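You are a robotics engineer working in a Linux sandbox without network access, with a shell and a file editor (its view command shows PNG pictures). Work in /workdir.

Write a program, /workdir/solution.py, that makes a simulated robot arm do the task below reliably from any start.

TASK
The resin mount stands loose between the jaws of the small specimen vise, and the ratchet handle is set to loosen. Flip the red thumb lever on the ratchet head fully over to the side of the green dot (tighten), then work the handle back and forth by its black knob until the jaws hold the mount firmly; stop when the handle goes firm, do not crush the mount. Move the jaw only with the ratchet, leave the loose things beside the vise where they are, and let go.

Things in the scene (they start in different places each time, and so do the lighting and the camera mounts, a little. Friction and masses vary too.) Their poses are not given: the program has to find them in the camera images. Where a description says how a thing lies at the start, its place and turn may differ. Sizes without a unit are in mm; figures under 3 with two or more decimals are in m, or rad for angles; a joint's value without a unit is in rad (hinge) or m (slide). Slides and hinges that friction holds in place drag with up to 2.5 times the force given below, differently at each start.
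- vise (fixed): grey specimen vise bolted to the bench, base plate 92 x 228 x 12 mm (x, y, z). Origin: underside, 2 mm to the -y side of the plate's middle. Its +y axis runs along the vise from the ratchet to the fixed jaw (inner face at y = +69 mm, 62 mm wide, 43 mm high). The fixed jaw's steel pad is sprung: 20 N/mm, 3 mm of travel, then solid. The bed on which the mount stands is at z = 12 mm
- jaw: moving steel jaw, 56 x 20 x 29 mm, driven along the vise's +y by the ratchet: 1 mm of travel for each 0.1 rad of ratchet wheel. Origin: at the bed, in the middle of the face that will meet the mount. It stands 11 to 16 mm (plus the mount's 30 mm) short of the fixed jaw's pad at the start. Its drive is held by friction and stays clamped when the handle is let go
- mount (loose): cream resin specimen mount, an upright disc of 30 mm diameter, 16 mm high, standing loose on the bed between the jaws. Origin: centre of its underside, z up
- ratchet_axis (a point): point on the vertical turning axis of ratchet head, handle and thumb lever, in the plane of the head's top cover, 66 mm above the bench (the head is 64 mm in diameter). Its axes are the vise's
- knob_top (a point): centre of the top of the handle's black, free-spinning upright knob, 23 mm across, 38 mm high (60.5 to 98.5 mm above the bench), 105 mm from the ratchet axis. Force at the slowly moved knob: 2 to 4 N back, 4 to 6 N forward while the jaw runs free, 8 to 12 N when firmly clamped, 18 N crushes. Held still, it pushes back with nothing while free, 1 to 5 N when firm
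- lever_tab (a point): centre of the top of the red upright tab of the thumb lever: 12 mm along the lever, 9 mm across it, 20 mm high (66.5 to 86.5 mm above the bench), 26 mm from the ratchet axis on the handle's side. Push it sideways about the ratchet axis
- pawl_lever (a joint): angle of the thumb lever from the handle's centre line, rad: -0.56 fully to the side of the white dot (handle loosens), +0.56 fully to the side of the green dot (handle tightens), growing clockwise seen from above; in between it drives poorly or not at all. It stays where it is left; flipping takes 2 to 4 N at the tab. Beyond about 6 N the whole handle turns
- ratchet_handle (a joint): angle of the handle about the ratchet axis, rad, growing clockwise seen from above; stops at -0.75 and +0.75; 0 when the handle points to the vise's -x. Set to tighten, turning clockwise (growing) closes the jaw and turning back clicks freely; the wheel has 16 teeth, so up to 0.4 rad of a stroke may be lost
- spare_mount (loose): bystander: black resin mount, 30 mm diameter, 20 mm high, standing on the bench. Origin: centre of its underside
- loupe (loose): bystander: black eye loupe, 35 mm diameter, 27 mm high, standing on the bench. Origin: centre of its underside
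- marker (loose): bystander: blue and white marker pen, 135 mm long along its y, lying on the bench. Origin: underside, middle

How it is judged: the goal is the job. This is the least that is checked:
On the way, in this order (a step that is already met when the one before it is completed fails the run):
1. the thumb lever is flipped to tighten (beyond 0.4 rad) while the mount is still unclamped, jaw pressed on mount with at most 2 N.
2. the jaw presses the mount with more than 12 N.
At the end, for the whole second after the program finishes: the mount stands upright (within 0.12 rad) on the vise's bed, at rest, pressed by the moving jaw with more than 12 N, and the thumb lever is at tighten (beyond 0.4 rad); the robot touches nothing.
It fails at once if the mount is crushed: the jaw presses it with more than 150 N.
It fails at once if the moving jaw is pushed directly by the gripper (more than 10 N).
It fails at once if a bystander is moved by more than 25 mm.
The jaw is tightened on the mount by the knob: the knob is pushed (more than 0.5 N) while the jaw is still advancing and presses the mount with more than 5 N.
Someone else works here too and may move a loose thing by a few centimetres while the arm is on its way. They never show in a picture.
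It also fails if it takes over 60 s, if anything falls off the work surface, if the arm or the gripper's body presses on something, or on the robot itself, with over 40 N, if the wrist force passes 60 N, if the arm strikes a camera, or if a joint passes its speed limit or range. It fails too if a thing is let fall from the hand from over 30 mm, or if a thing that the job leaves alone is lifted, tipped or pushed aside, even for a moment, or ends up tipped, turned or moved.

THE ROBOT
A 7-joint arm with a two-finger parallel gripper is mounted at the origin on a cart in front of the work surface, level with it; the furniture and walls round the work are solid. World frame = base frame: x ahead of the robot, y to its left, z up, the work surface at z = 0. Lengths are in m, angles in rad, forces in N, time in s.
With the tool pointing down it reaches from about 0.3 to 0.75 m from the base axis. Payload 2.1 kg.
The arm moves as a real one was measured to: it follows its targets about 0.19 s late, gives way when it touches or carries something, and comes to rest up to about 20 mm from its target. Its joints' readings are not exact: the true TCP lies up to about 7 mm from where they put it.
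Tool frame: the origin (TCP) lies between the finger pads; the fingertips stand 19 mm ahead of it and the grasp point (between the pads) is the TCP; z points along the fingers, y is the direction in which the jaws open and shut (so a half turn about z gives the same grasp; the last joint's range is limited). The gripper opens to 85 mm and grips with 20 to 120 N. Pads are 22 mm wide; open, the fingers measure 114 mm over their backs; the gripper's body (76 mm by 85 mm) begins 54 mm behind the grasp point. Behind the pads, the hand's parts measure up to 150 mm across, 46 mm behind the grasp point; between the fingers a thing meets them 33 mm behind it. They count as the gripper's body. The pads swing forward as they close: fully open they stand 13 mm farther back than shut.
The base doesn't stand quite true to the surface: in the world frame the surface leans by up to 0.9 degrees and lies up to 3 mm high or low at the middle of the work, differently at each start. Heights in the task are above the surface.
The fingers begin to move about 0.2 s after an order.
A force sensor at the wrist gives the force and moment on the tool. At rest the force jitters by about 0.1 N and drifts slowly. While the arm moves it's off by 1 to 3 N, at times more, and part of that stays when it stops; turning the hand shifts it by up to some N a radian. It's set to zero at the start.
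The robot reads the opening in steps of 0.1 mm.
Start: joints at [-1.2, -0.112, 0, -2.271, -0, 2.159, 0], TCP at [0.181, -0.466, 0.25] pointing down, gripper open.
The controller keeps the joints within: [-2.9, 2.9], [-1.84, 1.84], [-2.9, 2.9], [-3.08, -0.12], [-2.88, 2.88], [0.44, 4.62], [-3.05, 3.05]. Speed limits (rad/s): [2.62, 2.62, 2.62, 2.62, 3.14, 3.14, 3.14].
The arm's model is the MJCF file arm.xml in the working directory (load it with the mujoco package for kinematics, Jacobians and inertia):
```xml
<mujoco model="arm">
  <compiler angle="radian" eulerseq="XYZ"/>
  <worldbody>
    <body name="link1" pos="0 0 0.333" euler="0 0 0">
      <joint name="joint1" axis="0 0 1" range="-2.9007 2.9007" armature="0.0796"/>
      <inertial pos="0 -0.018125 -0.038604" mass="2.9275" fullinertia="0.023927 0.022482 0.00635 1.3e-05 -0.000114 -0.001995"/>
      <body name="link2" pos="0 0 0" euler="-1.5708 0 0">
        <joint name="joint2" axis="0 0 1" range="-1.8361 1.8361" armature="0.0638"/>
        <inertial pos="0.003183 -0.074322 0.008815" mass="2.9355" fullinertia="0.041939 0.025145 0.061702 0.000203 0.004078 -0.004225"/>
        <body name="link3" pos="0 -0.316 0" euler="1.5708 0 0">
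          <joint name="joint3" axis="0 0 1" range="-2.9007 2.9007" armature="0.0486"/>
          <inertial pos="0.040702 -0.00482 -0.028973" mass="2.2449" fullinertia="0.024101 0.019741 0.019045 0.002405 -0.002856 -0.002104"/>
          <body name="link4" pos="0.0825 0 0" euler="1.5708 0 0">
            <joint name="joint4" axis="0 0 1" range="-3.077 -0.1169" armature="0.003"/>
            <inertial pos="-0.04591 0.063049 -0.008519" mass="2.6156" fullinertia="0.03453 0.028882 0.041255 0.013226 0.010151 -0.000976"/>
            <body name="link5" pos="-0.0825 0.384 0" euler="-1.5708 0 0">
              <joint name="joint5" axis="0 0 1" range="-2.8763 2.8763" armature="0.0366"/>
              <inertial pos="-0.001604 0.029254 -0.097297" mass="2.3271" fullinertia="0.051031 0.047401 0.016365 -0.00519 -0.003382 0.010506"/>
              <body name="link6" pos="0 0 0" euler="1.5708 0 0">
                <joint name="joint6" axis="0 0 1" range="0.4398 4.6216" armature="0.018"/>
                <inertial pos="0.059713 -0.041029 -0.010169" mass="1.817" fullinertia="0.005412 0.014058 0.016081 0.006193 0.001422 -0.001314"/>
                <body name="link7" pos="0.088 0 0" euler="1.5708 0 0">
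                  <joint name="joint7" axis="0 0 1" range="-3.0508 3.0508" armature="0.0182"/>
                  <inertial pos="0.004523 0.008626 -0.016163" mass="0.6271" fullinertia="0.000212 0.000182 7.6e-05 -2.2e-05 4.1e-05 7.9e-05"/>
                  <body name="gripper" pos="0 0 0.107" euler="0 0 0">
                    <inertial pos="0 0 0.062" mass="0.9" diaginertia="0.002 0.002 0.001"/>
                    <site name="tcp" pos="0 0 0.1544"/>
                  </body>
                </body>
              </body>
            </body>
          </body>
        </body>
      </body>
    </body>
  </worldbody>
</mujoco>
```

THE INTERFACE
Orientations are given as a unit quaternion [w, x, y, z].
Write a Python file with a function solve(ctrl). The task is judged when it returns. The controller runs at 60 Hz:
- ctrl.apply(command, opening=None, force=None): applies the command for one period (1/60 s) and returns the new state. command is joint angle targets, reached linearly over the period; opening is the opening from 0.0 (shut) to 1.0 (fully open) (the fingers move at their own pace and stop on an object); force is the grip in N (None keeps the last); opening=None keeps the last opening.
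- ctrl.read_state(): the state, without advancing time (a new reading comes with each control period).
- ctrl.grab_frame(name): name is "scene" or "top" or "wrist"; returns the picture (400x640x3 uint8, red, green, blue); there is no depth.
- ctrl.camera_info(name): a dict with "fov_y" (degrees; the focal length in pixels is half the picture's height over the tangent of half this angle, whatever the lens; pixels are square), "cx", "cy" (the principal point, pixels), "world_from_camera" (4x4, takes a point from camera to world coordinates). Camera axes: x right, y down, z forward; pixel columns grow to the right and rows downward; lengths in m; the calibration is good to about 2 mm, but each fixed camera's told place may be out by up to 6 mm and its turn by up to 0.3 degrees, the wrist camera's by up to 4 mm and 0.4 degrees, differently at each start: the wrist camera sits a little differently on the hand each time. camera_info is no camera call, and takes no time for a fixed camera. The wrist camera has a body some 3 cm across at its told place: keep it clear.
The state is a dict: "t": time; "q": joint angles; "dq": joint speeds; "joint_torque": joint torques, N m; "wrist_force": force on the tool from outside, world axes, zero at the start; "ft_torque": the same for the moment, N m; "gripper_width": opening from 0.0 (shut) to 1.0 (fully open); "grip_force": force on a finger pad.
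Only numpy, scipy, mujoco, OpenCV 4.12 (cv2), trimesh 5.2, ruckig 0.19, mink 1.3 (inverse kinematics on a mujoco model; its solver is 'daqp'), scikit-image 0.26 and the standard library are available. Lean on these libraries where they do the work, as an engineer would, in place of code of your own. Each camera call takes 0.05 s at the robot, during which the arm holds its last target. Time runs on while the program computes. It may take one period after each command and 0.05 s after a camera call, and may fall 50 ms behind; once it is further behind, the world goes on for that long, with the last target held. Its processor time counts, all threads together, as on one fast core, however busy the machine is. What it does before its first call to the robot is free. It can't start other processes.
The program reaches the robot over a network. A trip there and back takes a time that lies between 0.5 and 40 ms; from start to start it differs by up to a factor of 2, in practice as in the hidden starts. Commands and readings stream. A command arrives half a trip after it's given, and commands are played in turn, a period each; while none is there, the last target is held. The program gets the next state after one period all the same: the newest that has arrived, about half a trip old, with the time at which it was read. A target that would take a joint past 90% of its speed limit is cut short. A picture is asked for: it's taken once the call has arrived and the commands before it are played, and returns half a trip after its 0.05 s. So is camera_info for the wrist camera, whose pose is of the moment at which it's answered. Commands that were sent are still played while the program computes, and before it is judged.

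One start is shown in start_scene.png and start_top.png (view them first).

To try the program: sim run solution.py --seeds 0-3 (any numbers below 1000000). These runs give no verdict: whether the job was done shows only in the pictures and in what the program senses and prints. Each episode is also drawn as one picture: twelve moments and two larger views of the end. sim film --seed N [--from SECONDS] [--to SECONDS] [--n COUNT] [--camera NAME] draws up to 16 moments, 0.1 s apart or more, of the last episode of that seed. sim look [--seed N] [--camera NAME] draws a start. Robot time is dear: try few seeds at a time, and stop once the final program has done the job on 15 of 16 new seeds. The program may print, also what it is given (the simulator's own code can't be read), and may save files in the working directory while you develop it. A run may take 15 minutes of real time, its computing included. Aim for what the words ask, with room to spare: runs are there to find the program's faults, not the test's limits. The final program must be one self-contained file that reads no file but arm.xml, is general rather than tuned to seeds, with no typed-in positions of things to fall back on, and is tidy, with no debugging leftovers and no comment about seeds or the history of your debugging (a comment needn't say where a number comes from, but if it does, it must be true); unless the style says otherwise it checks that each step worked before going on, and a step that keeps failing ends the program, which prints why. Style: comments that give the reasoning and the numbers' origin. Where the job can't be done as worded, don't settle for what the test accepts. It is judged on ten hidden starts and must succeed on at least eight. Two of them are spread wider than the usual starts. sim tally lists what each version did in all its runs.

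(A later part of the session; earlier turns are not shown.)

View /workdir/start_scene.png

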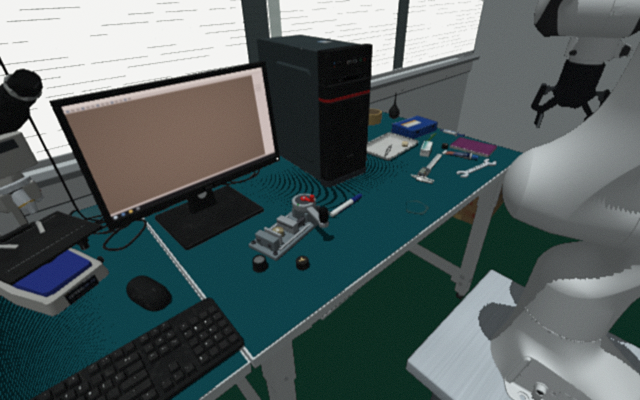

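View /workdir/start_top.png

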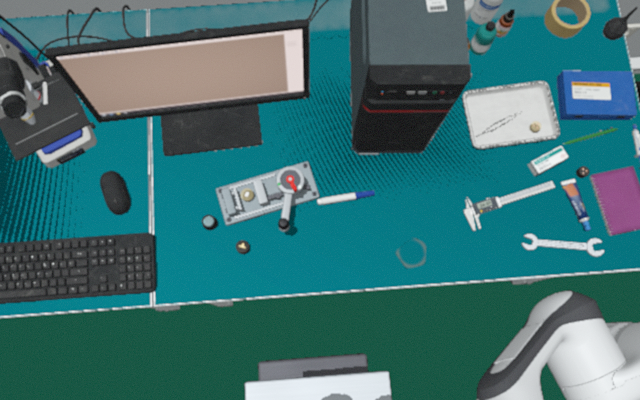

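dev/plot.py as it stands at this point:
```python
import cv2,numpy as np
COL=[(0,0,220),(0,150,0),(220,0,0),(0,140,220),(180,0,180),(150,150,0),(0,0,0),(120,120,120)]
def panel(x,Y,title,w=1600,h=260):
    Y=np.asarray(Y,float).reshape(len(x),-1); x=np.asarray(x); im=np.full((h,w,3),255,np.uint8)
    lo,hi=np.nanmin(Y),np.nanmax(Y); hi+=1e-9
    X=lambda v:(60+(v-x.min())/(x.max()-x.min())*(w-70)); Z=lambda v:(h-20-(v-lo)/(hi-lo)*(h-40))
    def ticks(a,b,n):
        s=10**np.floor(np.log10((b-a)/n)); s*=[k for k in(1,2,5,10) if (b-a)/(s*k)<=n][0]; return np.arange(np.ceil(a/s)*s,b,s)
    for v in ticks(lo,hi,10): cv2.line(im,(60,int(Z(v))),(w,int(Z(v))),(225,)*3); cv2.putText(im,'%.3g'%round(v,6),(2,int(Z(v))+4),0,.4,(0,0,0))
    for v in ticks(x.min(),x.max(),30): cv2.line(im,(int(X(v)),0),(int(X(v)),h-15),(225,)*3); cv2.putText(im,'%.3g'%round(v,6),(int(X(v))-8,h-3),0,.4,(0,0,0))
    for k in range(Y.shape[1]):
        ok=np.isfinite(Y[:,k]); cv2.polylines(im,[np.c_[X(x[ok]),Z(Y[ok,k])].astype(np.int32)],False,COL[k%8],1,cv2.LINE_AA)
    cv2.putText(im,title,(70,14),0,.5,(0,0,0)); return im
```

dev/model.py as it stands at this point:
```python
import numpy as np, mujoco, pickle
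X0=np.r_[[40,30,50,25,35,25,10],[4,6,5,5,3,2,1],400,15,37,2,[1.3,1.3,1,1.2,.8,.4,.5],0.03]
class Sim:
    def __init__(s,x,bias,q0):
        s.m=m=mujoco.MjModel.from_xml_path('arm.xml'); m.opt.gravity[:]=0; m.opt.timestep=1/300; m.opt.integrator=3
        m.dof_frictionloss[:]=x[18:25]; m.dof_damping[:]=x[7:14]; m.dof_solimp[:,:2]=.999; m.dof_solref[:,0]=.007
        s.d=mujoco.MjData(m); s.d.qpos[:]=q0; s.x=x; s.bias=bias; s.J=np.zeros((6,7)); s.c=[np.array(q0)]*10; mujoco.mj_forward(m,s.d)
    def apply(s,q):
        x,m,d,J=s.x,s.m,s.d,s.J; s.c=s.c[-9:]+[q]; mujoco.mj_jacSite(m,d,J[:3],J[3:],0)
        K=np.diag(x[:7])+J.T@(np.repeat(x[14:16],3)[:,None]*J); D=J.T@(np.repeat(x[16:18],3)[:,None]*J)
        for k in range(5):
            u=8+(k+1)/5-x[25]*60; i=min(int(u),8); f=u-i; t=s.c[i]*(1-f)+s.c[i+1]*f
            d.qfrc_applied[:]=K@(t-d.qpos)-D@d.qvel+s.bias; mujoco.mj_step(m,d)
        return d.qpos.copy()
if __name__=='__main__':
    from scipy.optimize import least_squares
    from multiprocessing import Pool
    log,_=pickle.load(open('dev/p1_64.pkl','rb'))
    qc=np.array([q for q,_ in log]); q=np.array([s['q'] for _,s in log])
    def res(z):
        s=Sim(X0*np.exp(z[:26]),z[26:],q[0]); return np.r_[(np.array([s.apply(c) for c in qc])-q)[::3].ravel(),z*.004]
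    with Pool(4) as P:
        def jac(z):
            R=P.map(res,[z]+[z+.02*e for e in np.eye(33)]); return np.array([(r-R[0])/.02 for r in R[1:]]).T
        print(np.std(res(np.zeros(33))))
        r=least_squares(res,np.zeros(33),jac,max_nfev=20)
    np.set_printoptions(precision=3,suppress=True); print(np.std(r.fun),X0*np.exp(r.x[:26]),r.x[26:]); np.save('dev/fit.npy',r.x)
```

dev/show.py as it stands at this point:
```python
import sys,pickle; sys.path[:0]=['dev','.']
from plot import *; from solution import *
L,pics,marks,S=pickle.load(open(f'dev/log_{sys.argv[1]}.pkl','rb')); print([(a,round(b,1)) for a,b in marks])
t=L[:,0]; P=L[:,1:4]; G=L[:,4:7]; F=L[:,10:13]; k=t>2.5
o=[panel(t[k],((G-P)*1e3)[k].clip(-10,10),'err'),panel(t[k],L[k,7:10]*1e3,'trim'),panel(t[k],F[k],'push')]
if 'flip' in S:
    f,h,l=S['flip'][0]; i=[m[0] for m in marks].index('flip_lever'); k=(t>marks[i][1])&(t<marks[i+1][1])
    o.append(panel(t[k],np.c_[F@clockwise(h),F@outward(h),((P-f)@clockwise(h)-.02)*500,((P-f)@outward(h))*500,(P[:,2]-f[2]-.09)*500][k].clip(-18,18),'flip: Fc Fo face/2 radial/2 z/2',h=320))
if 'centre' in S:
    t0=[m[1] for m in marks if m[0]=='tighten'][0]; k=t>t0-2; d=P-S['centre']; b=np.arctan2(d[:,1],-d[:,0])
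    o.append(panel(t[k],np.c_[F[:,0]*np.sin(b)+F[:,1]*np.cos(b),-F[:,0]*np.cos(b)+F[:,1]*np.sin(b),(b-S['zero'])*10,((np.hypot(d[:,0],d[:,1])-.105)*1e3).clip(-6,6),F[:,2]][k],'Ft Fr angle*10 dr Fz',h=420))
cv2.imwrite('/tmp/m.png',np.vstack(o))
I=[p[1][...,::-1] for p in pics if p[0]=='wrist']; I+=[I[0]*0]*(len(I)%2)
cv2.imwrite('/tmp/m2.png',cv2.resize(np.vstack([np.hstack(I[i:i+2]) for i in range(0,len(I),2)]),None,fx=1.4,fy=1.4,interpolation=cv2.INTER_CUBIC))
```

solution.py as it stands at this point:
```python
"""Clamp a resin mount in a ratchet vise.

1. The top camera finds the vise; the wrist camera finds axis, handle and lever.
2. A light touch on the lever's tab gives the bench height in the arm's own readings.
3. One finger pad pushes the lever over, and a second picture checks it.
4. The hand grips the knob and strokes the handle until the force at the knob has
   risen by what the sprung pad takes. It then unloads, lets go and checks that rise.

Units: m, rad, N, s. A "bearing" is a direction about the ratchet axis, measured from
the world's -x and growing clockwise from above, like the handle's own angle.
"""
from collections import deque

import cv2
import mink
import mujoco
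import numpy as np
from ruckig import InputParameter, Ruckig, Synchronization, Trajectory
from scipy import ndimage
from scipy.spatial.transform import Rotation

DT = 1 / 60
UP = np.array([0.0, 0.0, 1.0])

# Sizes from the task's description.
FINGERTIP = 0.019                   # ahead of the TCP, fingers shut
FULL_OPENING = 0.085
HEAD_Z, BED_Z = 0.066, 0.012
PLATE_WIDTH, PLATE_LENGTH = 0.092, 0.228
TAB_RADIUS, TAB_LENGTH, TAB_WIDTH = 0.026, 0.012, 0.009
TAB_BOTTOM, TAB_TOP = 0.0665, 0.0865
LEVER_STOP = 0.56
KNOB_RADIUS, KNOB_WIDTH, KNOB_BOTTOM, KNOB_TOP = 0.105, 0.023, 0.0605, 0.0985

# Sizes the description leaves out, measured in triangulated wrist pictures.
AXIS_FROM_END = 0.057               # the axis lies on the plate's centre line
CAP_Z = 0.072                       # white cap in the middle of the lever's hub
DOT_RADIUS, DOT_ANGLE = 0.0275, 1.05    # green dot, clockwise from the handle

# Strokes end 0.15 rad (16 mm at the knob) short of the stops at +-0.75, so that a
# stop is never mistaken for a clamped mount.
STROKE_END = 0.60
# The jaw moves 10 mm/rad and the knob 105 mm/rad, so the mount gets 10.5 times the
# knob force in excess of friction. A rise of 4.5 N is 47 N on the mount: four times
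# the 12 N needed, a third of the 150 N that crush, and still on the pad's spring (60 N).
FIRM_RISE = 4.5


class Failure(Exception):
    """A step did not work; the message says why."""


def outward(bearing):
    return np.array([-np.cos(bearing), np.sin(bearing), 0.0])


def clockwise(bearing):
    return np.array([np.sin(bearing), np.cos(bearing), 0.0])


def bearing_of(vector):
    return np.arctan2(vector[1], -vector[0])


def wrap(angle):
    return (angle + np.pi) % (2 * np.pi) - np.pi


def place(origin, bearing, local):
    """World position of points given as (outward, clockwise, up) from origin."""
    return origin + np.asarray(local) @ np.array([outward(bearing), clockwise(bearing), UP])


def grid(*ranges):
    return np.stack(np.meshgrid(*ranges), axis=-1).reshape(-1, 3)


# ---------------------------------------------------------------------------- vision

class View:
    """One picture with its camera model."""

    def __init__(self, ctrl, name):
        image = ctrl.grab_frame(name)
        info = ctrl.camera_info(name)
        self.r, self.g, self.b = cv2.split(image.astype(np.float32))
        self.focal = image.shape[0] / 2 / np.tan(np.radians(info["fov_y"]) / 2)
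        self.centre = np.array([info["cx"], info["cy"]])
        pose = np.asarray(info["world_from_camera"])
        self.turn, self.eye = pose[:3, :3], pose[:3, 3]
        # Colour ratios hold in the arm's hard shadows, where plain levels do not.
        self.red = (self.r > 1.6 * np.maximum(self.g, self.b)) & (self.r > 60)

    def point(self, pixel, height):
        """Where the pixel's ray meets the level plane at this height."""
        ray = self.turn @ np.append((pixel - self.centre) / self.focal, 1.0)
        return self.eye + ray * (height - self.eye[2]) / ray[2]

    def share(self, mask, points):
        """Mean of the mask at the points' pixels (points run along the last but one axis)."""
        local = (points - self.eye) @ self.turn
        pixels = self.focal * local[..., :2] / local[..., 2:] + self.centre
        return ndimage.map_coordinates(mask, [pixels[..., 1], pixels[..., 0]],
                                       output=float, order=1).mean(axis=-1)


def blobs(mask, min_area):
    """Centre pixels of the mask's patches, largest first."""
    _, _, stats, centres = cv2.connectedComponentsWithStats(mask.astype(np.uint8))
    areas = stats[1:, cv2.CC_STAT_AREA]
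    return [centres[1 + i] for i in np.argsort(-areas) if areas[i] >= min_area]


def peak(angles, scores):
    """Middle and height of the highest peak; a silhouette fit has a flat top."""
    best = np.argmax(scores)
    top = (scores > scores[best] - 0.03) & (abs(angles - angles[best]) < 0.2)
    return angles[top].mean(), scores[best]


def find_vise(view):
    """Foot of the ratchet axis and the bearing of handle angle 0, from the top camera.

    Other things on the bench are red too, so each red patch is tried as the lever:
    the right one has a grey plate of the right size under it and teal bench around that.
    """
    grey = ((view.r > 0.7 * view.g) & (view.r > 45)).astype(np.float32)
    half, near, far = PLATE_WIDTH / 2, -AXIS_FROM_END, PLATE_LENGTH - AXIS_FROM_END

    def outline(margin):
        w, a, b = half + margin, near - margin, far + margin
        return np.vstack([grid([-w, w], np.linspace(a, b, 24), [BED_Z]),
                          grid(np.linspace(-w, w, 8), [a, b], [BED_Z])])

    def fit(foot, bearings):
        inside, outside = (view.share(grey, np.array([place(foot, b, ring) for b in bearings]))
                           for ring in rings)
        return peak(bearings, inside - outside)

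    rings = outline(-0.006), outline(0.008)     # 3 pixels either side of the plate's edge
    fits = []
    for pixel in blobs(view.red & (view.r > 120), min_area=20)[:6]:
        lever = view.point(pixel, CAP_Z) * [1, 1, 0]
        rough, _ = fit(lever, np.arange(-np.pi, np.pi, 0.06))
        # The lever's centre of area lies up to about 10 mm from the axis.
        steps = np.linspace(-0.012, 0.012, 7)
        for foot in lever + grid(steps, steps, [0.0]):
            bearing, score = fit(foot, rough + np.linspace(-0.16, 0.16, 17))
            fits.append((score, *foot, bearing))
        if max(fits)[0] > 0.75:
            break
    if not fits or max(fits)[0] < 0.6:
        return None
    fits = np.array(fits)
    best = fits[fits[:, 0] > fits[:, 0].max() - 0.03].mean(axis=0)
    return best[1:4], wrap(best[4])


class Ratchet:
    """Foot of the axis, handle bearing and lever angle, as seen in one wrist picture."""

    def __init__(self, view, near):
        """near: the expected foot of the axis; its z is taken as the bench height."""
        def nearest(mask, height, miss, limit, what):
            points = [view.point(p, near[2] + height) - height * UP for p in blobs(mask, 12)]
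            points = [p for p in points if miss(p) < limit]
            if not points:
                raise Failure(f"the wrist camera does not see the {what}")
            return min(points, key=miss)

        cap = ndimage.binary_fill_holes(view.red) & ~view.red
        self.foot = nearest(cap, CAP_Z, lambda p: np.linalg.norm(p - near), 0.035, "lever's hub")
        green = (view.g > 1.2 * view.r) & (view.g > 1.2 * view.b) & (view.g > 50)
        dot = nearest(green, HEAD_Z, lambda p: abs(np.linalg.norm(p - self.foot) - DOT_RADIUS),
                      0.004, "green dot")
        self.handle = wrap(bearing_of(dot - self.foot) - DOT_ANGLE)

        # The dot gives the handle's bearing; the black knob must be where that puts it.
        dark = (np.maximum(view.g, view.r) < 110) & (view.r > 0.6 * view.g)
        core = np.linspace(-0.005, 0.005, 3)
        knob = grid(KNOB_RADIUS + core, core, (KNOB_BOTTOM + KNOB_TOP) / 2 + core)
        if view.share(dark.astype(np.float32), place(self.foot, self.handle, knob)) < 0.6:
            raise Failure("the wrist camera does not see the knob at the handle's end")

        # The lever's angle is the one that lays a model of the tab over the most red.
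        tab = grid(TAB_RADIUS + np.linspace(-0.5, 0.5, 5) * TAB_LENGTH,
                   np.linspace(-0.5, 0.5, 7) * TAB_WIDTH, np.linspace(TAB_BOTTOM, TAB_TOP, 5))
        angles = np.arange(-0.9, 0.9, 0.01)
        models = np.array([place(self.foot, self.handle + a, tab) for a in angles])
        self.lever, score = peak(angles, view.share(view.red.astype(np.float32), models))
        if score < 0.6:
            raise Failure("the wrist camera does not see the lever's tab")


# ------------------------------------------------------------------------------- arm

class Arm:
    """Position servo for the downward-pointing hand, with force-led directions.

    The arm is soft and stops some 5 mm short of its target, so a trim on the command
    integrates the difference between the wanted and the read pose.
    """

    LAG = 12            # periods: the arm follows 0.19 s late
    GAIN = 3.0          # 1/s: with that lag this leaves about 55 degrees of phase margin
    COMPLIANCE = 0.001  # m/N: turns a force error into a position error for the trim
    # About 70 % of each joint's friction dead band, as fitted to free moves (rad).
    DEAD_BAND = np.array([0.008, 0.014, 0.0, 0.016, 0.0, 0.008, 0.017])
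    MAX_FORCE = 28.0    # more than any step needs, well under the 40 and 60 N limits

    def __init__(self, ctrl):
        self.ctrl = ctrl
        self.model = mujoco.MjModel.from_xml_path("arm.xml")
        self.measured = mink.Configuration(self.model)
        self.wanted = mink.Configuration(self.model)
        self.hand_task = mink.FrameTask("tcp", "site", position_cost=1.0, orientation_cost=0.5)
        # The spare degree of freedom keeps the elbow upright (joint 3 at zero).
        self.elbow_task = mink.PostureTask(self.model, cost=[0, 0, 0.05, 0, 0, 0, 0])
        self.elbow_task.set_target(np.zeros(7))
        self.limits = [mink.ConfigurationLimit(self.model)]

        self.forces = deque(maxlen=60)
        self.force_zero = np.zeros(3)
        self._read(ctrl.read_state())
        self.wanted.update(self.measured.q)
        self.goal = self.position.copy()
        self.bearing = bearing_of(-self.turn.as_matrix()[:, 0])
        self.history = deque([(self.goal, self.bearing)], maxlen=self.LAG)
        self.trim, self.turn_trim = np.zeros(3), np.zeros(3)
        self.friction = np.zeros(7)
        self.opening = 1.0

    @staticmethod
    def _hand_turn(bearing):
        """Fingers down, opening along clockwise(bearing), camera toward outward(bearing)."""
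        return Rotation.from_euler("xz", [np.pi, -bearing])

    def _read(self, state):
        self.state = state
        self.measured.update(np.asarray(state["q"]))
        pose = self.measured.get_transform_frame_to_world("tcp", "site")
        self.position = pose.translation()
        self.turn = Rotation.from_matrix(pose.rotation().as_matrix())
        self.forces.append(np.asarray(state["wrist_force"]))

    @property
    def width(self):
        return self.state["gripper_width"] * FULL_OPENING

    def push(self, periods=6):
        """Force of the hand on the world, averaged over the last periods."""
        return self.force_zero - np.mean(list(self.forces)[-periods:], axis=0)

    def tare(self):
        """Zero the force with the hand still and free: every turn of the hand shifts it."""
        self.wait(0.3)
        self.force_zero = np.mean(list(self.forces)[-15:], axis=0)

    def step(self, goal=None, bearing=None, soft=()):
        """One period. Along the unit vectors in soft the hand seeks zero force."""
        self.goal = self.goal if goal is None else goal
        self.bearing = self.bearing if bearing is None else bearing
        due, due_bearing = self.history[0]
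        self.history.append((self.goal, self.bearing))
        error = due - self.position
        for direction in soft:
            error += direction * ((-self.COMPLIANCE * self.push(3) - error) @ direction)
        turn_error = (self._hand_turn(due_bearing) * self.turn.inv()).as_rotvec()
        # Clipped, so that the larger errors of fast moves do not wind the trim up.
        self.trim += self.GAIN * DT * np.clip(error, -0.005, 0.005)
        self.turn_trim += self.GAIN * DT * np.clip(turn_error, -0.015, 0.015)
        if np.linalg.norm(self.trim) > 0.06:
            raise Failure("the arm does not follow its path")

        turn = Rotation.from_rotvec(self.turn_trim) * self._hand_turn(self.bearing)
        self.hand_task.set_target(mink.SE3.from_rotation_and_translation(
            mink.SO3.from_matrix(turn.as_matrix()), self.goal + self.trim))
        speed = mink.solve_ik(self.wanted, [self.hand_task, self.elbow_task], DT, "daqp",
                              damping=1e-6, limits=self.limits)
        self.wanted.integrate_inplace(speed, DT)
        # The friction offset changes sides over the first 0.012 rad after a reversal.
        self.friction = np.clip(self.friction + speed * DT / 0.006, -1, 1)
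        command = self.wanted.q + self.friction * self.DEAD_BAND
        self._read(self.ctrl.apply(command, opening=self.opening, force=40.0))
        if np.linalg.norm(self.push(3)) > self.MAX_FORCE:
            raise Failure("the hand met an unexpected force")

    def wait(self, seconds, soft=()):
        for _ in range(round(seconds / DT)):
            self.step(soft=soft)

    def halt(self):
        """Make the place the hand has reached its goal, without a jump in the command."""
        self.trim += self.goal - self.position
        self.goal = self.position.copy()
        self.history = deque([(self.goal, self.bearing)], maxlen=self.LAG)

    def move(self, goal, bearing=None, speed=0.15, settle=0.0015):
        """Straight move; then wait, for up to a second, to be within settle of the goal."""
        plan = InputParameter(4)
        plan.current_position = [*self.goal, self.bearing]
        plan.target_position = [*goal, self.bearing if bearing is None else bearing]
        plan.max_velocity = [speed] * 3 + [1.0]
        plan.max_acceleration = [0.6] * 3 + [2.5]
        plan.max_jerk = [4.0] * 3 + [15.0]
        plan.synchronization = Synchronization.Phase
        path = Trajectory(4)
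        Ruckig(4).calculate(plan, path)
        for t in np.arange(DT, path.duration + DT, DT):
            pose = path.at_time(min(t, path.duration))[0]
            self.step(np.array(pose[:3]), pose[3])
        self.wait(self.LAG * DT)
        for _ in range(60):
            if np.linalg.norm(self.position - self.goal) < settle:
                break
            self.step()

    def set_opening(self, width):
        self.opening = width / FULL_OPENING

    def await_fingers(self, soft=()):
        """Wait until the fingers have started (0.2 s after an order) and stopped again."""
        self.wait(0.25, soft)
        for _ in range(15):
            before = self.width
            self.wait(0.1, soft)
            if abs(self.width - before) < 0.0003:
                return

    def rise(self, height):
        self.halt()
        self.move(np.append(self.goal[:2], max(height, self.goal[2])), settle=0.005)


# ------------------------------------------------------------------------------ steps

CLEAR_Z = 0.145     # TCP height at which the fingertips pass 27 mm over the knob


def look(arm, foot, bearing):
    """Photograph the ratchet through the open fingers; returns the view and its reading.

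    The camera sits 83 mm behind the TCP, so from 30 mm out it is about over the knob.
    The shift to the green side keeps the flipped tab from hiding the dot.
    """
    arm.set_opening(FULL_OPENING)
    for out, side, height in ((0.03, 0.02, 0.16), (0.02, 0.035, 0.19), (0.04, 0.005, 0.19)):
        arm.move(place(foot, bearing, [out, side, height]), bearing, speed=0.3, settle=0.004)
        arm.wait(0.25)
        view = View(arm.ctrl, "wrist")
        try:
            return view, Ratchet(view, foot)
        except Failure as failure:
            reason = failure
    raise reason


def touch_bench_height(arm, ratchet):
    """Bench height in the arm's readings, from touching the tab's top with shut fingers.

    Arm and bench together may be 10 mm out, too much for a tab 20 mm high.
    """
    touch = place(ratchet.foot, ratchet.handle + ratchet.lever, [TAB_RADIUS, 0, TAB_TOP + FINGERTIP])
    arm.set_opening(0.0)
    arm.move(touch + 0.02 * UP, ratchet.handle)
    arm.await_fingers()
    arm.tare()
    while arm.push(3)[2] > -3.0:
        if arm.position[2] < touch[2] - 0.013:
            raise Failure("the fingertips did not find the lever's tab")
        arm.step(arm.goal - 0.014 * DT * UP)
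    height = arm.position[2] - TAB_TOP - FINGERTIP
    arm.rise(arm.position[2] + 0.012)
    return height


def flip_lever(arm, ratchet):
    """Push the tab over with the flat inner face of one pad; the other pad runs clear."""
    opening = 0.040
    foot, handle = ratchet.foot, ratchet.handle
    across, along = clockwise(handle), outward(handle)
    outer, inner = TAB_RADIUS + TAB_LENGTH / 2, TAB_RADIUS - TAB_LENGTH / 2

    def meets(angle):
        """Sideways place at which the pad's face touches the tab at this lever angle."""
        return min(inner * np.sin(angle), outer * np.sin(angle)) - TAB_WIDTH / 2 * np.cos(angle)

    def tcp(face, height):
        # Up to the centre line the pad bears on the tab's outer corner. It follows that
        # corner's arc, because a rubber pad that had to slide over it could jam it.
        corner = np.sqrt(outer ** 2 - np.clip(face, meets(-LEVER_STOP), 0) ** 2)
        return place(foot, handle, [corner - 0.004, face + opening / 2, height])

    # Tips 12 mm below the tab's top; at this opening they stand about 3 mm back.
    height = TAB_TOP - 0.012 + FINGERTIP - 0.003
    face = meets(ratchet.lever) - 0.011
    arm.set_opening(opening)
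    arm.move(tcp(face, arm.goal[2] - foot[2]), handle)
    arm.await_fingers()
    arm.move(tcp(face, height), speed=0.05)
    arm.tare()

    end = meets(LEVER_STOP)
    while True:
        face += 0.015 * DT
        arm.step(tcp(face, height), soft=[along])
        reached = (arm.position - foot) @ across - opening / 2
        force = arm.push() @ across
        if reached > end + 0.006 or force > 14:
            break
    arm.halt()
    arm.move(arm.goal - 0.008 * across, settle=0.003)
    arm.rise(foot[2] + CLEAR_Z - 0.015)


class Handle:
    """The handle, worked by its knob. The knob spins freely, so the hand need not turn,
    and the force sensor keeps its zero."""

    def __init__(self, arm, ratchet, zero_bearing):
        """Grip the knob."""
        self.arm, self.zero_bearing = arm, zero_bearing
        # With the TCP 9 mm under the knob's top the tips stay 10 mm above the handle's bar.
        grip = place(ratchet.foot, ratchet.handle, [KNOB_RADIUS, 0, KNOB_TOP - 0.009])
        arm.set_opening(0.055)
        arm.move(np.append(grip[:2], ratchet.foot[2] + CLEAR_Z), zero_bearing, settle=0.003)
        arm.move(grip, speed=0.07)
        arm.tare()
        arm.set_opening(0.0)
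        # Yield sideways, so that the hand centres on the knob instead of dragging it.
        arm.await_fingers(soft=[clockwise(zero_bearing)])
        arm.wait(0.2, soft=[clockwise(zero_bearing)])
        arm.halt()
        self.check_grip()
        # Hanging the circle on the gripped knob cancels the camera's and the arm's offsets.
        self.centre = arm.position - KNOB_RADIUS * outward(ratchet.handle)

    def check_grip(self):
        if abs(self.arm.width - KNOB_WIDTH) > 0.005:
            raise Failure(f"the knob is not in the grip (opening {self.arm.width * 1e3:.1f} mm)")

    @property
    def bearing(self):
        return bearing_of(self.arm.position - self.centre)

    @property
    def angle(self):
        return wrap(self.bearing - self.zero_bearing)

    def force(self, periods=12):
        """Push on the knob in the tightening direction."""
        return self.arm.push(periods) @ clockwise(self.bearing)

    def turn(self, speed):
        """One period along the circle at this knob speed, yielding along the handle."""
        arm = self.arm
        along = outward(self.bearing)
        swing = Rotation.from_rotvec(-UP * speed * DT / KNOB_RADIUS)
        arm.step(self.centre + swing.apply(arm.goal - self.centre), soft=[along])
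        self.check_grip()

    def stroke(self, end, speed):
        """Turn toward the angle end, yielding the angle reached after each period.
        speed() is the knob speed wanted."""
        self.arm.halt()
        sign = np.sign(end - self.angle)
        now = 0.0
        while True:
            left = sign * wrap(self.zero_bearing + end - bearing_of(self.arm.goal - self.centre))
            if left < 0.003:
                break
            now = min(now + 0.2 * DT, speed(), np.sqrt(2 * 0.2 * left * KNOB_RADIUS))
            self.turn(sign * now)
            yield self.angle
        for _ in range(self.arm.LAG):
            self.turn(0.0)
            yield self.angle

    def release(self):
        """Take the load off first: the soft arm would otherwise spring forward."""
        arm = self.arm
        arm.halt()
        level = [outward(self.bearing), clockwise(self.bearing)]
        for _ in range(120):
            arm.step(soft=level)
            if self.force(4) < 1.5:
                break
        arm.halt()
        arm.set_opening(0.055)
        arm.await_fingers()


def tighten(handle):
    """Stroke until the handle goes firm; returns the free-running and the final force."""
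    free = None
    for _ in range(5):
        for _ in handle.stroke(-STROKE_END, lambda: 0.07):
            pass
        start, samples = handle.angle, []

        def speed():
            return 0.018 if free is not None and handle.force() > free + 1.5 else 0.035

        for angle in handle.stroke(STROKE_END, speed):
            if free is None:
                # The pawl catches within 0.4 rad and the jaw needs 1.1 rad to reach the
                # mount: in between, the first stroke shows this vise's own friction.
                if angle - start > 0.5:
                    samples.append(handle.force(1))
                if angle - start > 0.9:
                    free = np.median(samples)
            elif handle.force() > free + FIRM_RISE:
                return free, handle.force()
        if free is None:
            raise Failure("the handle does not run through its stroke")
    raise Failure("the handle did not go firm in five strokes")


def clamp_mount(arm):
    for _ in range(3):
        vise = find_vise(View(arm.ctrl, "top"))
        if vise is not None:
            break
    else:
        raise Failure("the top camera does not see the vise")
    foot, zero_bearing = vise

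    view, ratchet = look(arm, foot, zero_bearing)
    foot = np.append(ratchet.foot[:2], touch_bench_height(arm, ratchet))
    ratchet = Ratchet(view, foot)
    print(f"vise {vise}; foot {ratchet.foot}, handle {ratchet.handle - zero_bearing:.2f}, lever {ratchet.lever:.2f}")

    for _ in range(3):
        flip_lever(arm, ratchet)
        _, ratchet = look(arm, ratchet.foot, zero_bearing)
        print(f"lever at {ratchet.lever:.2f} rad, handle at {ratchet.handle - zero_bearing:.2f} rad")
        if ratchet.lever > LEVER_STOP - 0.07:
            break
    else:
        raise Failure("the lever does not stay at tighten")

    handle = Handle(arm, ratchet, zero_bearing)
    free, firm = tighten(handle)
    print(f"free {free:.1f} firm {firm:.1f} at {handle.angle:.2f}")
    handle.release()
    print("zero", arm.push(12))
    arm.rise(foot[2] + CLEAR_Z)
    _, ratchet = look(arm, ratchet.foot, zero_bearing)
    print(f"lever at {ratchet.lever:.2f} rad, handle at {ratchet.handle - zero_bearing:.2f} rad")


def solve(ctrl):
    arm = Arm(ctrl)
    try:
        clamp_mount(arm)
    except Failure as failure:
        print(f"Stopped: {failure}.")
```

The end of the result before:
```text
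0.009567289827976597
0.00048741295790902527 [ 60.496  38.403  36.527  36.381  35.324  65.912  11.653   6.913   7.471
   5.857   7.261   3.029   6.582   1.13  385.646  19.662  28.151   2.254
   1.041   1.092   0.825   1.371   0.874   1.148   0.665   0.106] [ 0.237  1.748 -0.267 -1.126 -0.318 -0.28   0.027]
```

```bash
cd /workdir; python - <<'E'
s=open('solution.py').read()
a=s.index("        turn = Rotation.from_rotvec(self.turn_trim)"); b=s.index("        self._read(self.ctrl.apply(")
s=s[:a]+'''        # The friction offset follows the untrimmed path only: inside the trim's loop it
        # would add gain and make the arm hunt. It changes sides soon after a reversal.
        turn = self._hand_turn(self.bearing)
        travel = self._follow(self.planned, self.goal, turn)
        self.friction = np.clip(self.friction + travel / self.REV, -1, 1)
        self._follow(self.wanted, self.goal + self.trim, Rotation.from_rotvec(self.turn_trim) * turn)
        command = self.wanted.q + self.friction * self.DEAD_BAND
'''+s[b:]
s=s.replace('''    def _read(self, state):''','''    def _follow(self, joints, position, turn):
        """Move a set of joint angles one period toward a hand pose; returns their change."""
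        self.hand_task.set_target(mink.SE3.from_rotation_and_translation(
            mink.SO3.from_matrix(turn.as_matrix()), position))
        speed = mink.solve_ik(joints, [self.hand_task, self.elbow_task], DT, "daqp",
                              damping=1e-6, limits=self.limits)
        joints.integrate_inplace(speed, DT)
        return speed * DT

    def _read(self, state):''')
s=s.replace("        self.wanted = mink.Configuration(self.model)\n","        self.planned = mink.Configuration(self.model)\n        self.wanted = mink.Configuration(self.model)\n")
s=s.replace("        self.wanted.update(self.measured.q)\n","        self.planned.update(self.measured.q)\n        self.wanted.update(self.measured.q)\n")
s=s.replace("self.turn_trim += self.GAIN","self.turn_trim += self.TURN_GAIN").replace("    COMPLIANCE =","    TURN_GAIN = 1.0\n    REV = 0.006\n    COMPLIANCE =")
open('solution.py','w').write(s)
E
cat > dev/tune.py <<'E'
import sys,itertools; sys.path[:0]=['dev','.']
from plot import *; from solution import *; from model import *
z=np.load('dev/fit.npy'); DB=Arm.DEAD_BAND/.7
class C:
    def __init__(s,lat): s.s=Sim(X0*np.exp(z[:26]),z[26:],[-1.2,-.1086,0,-2.2708,0,2.159,0]); s.q=[s.s.d.qpos.copy()]*5; s.lat=lat; s.t=0
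    def read_state(s): return dict(t=s.t,q=s.q[-1-s.lat],wrist_force=np.zeros(3),gripper_width=1)
    def apply(s,q,**k): s.q.append(s.s.apply(q)); s.t+=DT; return s.read_state()
def run(a):
    g,tg,ff,rev,lag=a; Arm.GAIN,Arm.TURN_GAIN,Arm.DEAD_BAND,Arm.REV,Arm.LAG=g,tg,DB*ff,rev,lag
    o=[];T=0;E=[]
    for lat,f,h in((0,np.array([.59,.06,0]),.4),(2,np.array([.52,-.12,0]),-.5)):
        arm=Arm(C(lat)); st=arm.step
        def step(*a,**k): st(*a,**k); o.append(arm.history[0][0]-arm.position)
        arm.step=step
        arm.move(place(f,0,[.03,.02,.16]),0,.3,.004); arm.wait(.25); n=len(o)
        arm.move(place(f,h,[.022,-.014,.125]),h); arm.wait(.6)
        for _ in range(80): arm.step(arm.goal-.014*DT*UP)
        arm.rise(.118); arm.move(place(f,h,[.022,-.012,.118])); arm.wait(.3); arm.move(place(f,h,[.022,-.012,.09]),speed=.05); arm.wait(.3)
        for _ in range(150): arm.step(arm.goal+.015*DT*clockwise(h))
        arm.rise(.13); arm.move(place(f,h,[.02,.04,.16]),settle=.004); arm.move(place(f,h,[.105,0,.145]),0,settle=.003); arm.move(place(f,h,[.105,0,.09]),speed=.07); arm.wait(.5)
        T+=arm.state['t']; E+=o[n:]
    E=np.linalg.norm(E,axis=1)*1e3
    return a,round(T/2,1),np.sqrt(np.mean(E**2)).round(2),E.max().round(1),np.array(o)
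if __name__=='__main__':
    from multiprocessing import Pool
    R=Pool(4).map(run,list(itertools.product([1.5,2.5],[.3,1.5],[0,.6,1.0],[.002,.008],[13])))
    R.sort(key=lambda r:r[2])
    for r in R: print(r[:4])
    cv2.imwrite('/tmp/m.png',np.vstack([panel(np.arange(len(r[4]))*DT,(r[4]*1e3).clip(-10,10),str(r[0])) for r in R[:4]]))
E
OMP_NUM_THREADS=1 python dev/tune.py
```

View /tmp/m.png

```text
((1.5, 0.3, 0, 0.002, 13), 22.0, np.float64(5.26), np.float64(16.5))
((1.5, 0.3, 0, 0.008, 13), 22.0, np.float64(5.26), np.float64(16.5))
((1.5, 1.5, 0, 0.002, 13), 22.1, np.float64(5.32), np.float64(16.5))
((1.5, 1.5, 0, 0.008, 13), 22.1, np.float64(5.32), np.float64(16.5))
((2.5, 1.5, 0, 0.002, 13), 21.5, np.float64(5.52), np.float64(17.9))
((2.5, 1.5, 0, 0.008, 13), 21.5, np.float64(5.52), np.float64(17.9))
((2.5, 0.3, 0, 0.002, 13), 20.9, np.float64(5.57), np.float64(18.1))
((2.5, 0.3, 0, 0.008, 13), 20.9, np.float64(5.57), np.float64(18.1))
((2.5, 1.5, 0.6, 0.008, 13), 23.0, np.float64(6.86), np.float64(23.8))
((2.5, 0.3, 0.6, 0.008, 13), 22.7, np.float64(7.39), np.float64(24.6))
((1.5, 1.5, 0.6, 0.008, 13), 24.0, np.float64(7.44), np.float64(18.4))
((1.5, 1.5, 0.6, 0.002, 13), 23.9, np.float64(8.28), np.float64(23.2))
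((2.5, 1.5, 0.6, 0.002, 13), 23.5, np.float64(8.28), np.float64(25.9))
((1.5, 0.3, 0.6, 0.008, 13), 23.8, np.float64(8.31), np.float64(21.3))
((2.5, 0.3, 0.6, 0.002, 13), 23.5, np.float64(8.53), np.float64(27.7))
((1.5, 0.3, 0.6, 0.002, 13), 24.0, np.float64(9.03), np.float64(24.6))
((2.5, 0.3, 1.0, 0.008, 13), 23.1, np.float64(11.11), np.float64(32.8))
((2.5, 1.5, 1.0, 0.008, 13), 23.6, np.float64(11.51), np.float64(28.8))
((1.5, 0.3, 1.0, 0.008, 13), 24.3, np.float64(12.13), np.float64(26.3))
((1.5, 1.5, 1.0, 0.008, 13), 24.9, np.float64(12.37), np.float64(29.2))
((1.5, 1.5, 1.0, 0.002, 13), 25.0, np.float64(15.38), np.float64(36.6))
((2.5, 1.5, 1.0, 0.002, 13), 24.5, np.float64(15.76), np.float64(41.8))
((1.5, 0.3, 1.0, 0.002, 13), 24.8, np.float64(15.89), np.float64(38.9))
((2.5, 0.3, 1.0, 0.002, 13), 23.8, np.float64(16.06), np.float64(43.4))
```

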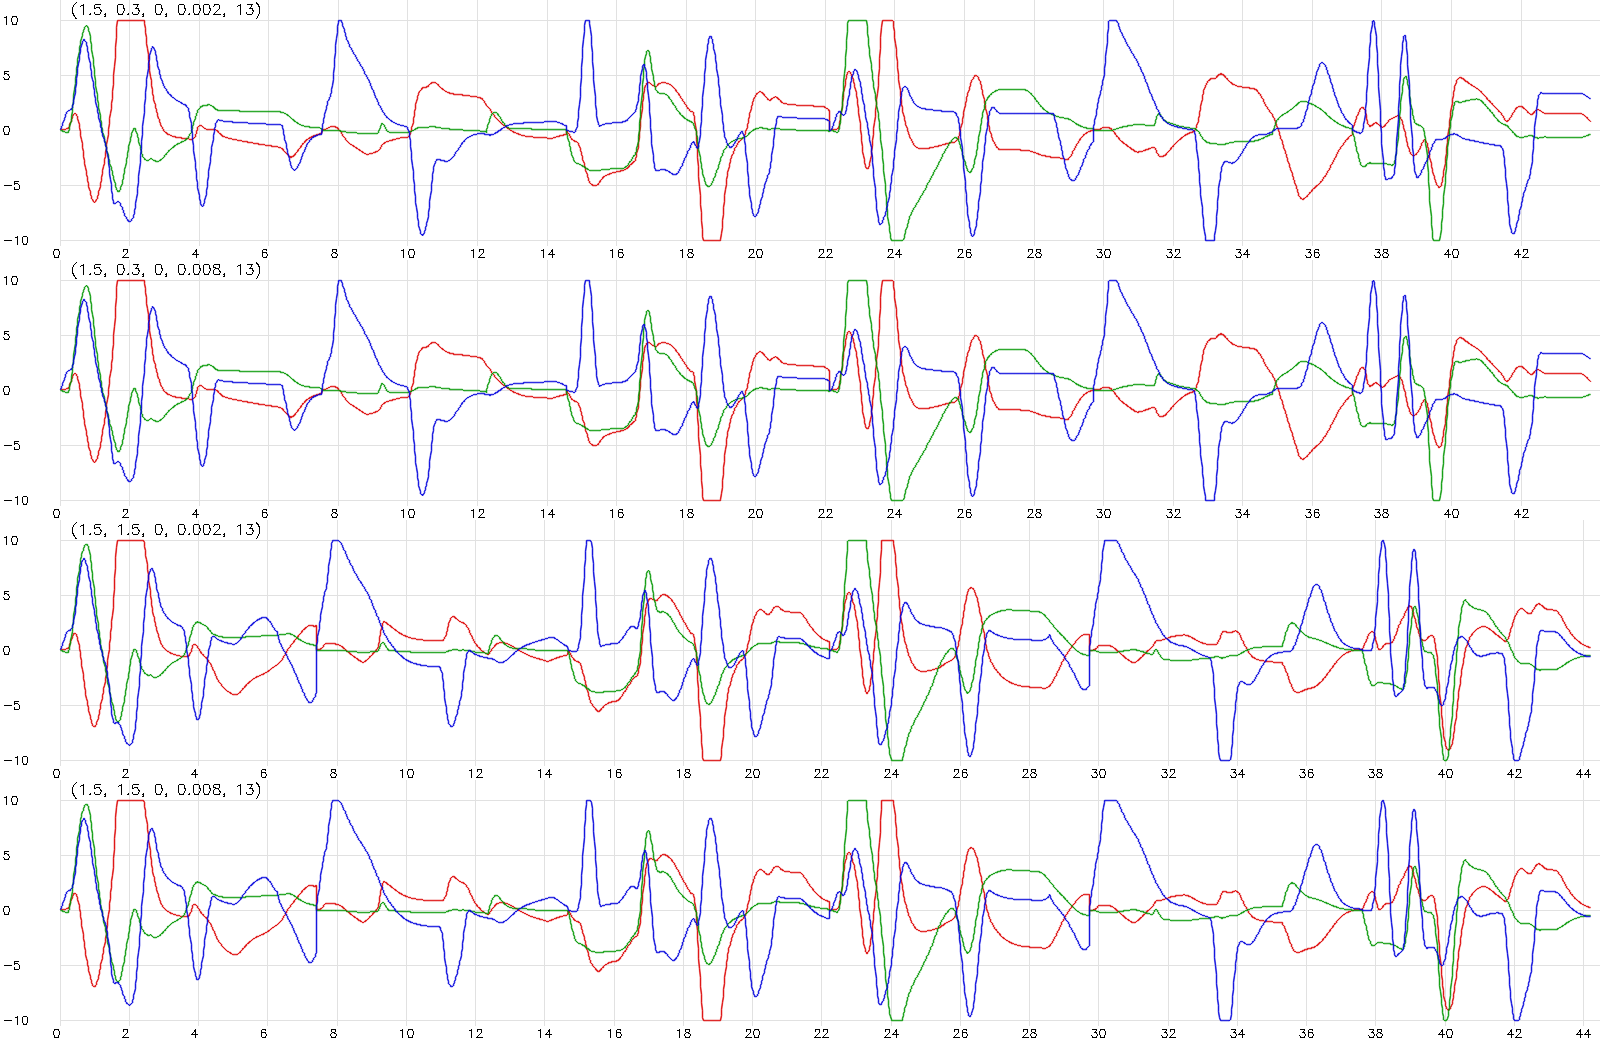

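```bash
cd /workdir; python - <<'E'
s=open('solution.py').read()
a=s.index("        # The friction offset follows"); b=s.index("        self._read(self.ctrl.apply(")
s=s[:a]+'''        turn = self._hand_turn(self.bearing)
        travel = self._follow(self.planned, self.goal, turn)
        self._follow(self.wanted, self.goal + self.trim, Rotation.from_rotvec(self.turn_trim) * turn)
        command = self.wanted.q + self._lead(travel)
'''+s[b:]
s=s.replace('''    def _read(self, state):''','''    def _lead(self, travel):
        """How far the joint targets must lead for the arm's springs to overcome its drag."""
        self.slip = np.clip(self.slip + travel / self.REV, -1, 1)
        jacobian = self.planned.get_frame_jacobian("tcp", "site")
        stiffness = np.diag(self.JOINT_STIFFNESS) + jacobian.T * self.HAND_STIFFNESS @ jacobian
        damping = np.diag(self.JOINT_DAMPING) + jacobian.T * self.HAND_DAMPING @ jacobian
        drag = self.FF * self.JOINT_FRICTION * self.slip + self.DF * damping @ travel / DT + self.BF * self.SAG
        return np.linalg.solve(stiffness, drag)

    def _read(self, state):''')
a=s.index("    # About 70 % of each"); b=s.index("    MAX_FORCE")
s=s[:a]+'''    JOINT_STIFFNESS = np.array([60, 38, 37, 36, 35, 66, 12])
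    JOINT_DAMPING = np.array([6.9, 7.5, 5.9, 7.3, 3.0, 6.6, 1.1])
    JOINT_FRICTION = np.array([1.04, 1.09, 0.83, 1.37, 0.87, 1.15, 0.67])
    HAND_STIFFNESS = np.repeat([386, 20], 3)
    HAND_DAMPING = np.repeat([28, 2.3], 3)
    SAG = -np.array([0.237, 1.748, -0.267, -1.126, -0.318, -0.28, 0.027])
    FF=DF=BF=1
'''+s[b:]
s=s.replace("self.friction = np.zeros(7)","self.slip = np.zeros(7)")
open('solution.py','w').write(s)
s=open('dev/tune.py').read()
s=s.replace("; DB=Arm.DEAD_BAND/.7","").replace("g,tg,ff,rev,lag=a; Arm.GAIN,Arm.TURN_GAIN,Arm.DEAD_BAND,Arm.REV,Arm.LAG=g,tg,DB*ff,rev,lag","Arm.GAIN,Arm.TURN_GAIN,Arm.FF,Arm.REV,(Arm.DF,Arm.LAG),Arm.BF=a")
s=s.replace("[1.5,2.5],[.3,1.5],[0,.6,1.0],[.002,.008],[13]","[1.5,2.5],[1],[.7,.95],[.001,.004],[(0,13),(.5,11),(.9,8)],[0,1]")
open('dev/tune.py','w').write(s)
E
OMP_NUM_THREADS=1 python dev/tune.py
```

View /tmp/m.png

```text
((1.5, 1, 0.7, 0.004, (0.5, 11), 0), 20.3, np.float64(3.88), np.float64(14.3))
((1.5, 1, 0.7, 0.001, (0.5, 11), 0), 21.1, np.float64(3.9), np.float64(14.0))
((1.5, 1, 0.7, 0.004, (0.5, 11), 1), 21.2, np.float64(3.94), np.float64(14.7))
((1.5, 1, 0.95, 0.004, (0.5, 11), 0), 20.7, np.float64(4.02), np.float64(14.9))
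((1.5, 1, 0.7, 0.001, (0.5, 11), 1), 21.1, np.float64(4.07), np.float64(14.5))
((1.5, 1, 0.95, 0.004, (0.5, 11), 1), 21.2, np.float64(4.07), np.float64(15.1))
((1.5, 1, 0.95, 0.001, (0.5, 11), 0), 21.1, np.float64(4.28), np.float64(14.5))
((1.5, 1, 0.95, 0.001, (0.5, 11), 1), 21.0, np.float64(4.33), np.float64(14.8))
((2.5, 1, 0.7, 0.004, (0.5, 11), 1), 21.2, np.float64(4.34), np.float64(16.4))
((2.5, 1, 0.95, 0.004, (0.5, 11), 1), 20.3, np.float64(4.38), np.float64(16.9))
((2.5, 1, 0.7, 0.001, (0.5, 11), 1), 21.2, np.float64(4.41), np.float64(16.3))
((2.5, 1, 0.95, 0.001, (0.5, 11), 1), 21.1, np.float64(4.44), np.float64(16.6))
((2.5, 1, 0.95, 0.004, (0.5, 11), 0), 20.6, np.float64(4.45), np.float64(17.1))
((2.5, 1, 0.7, 0.004, (0.5, 11), 0), 20.6, np.float64(4.46), np.float64(16.6))
((2.5, 1, 0.7, 0.001, (0.5, 11), 0), 20.8, np.float64(4.47), np.float64(16.4))
((1.5, 1, 0.7, 0.004, (0, 13), 0), 22.7, np.float64(4.5), np.float64(16.9))
((1.5, 1, 0.7, 0.004, (0, 13), 1), 22.7, np.float64(4.57), np.float64(16.6))
((2.5, 1, 0.95, 0.001, (0.5, 11), 0), 21.9, np.float64(4.58), np.float64(16.8))
((1.5, 1, 0.95, 0.004, (0, 13), 0), 22.2, np.float64(4.6), np.float64(16.3))
((1.5, 1, 0.95, 0.004, (0, 13), 1), 22.6, np.float64(4.61), np.float64(16.1))
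((1.5, 1, 0.7, 0.004, (0.9, 8), 0), 21.4, np.float64(4.66), np.float64(13.8))
((1.5, 1, 0.7, 0.004, (0.9, 8), 1), 21.4, np.float64(4.69), np.float64(13.8))
((1.5, 1, 0.7, 0.001, (0, 13), 0), 23.0, np.float64(4.86), np.float64(16.8))
((2.5, 1, 0.7, 0.001, (0.9, 8), 1), 20.6, np.float64(4.91), np.float64(16.7))
((2.5, 1, 0.7, 0.004, (0, 13), 1), 22.0, np.float64(4.91), np.float64(17.7))
((2.5, 1, 0.7, 0.001, (0.9, 8), 0), 20.5, np.float64(4.92), np.float64(17.1))
((1.5, 1, 0.7, 0.001, (0, 13), 1), 23.0, np.float64(4.94), np.float64(16.6))
((1.5, 1, 0.95, 0.004, (0.9, 8), 0), 21.4, np.float64(4.94), np.float64(13.5))
((2.5, 1, 0.7, 0.001, (0, 13), 0), 22.2, np.float64(4.95), np.float64(17.7))
((2.5, 1, 0.7, 0.004, (0.9, 8), 1), 20.2, np.float64(4.95), np.float64(16.7))
((1.5, 1, 0.95, 0.001, (0, 13), 0), 23.1, np.float64(4.97), np.float64(16.2))
((2.5, 1, 0.7, 0.001, (0, 13), 1), 22.2, np.float64(4.97), np.float64(17.5))
((2.5, 1, 0.7, 0.004, (0.9, 8), 0), 19.9, np.float64(4.98), np.float64(17.1))
((1.5, 1, 0.95, 0.001, (0, 13), 1), 23.1, np.float64(5.0), np.float64(16.0))
((2.5, 1, 0.95, 0.004, (0, 13), 0), 21.5, np.float64(5.0), np.float64(17.8))
((2.5, 1, 0.7, 0.004, (0, 13), 0), 21.5, np.float64(5.01), np.float64(17.9))
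((2.5, 1, 0.95, 0.004, (0, 13), 1), 21.4, np.float64(5.01), np.float64(17.6))
((1.5, 1, 0.95, 0.004, (0.9, 8), 1), 21.4, np.float64(5.03), np.float64(13.6))
((1.5, 1, 0.7, 0.001, (0.9, 8), 1), 21.8, np.float64(5.04), np.float64(13.1))
((1.5, 1, 0.7, 0.001, (0.9, 8), 0), 21.8, np.float64(5.05), np.float64(13.4))
((2.5, 1, 0.95, 0.001, (0, 13), 0), 22.3, np.float64(5.07), np.float64(17.6))
((2.5, 1, 0.95, 0.001, (0, 13), 1), 22.1, np.float64(5.1), np.float64(17.4))
((1.5, 1, 0.95, 0.001, (0.9, 8), 0), 22.4, np.float64(5.13), np.float64(12.8))
((1.5, 1, 0.95, 0.001, (0.9, 8), 1), 22.4, np.float64(5.17), np.float64(12.7))
((2.5, 1, 0.95, 0.001, (0.9, 8), 1), 21.0, np.float64(5.17), np.float64(16.8))
((2.5, 1, 0.95, 0.004, (0.9, 8), 0), 20.8, np.float64(5.21), np.float64(17.3))
((2.5, 1, 0.95, 0.001, (0.9, 8), 0), 20.9, np.float64(5.22), np.float64(17.2))
((2.5, 1, 0.95, 0.004, (0.9, 8), 1), 20.8, np.float64(5.25), np.float64(16.8))
```

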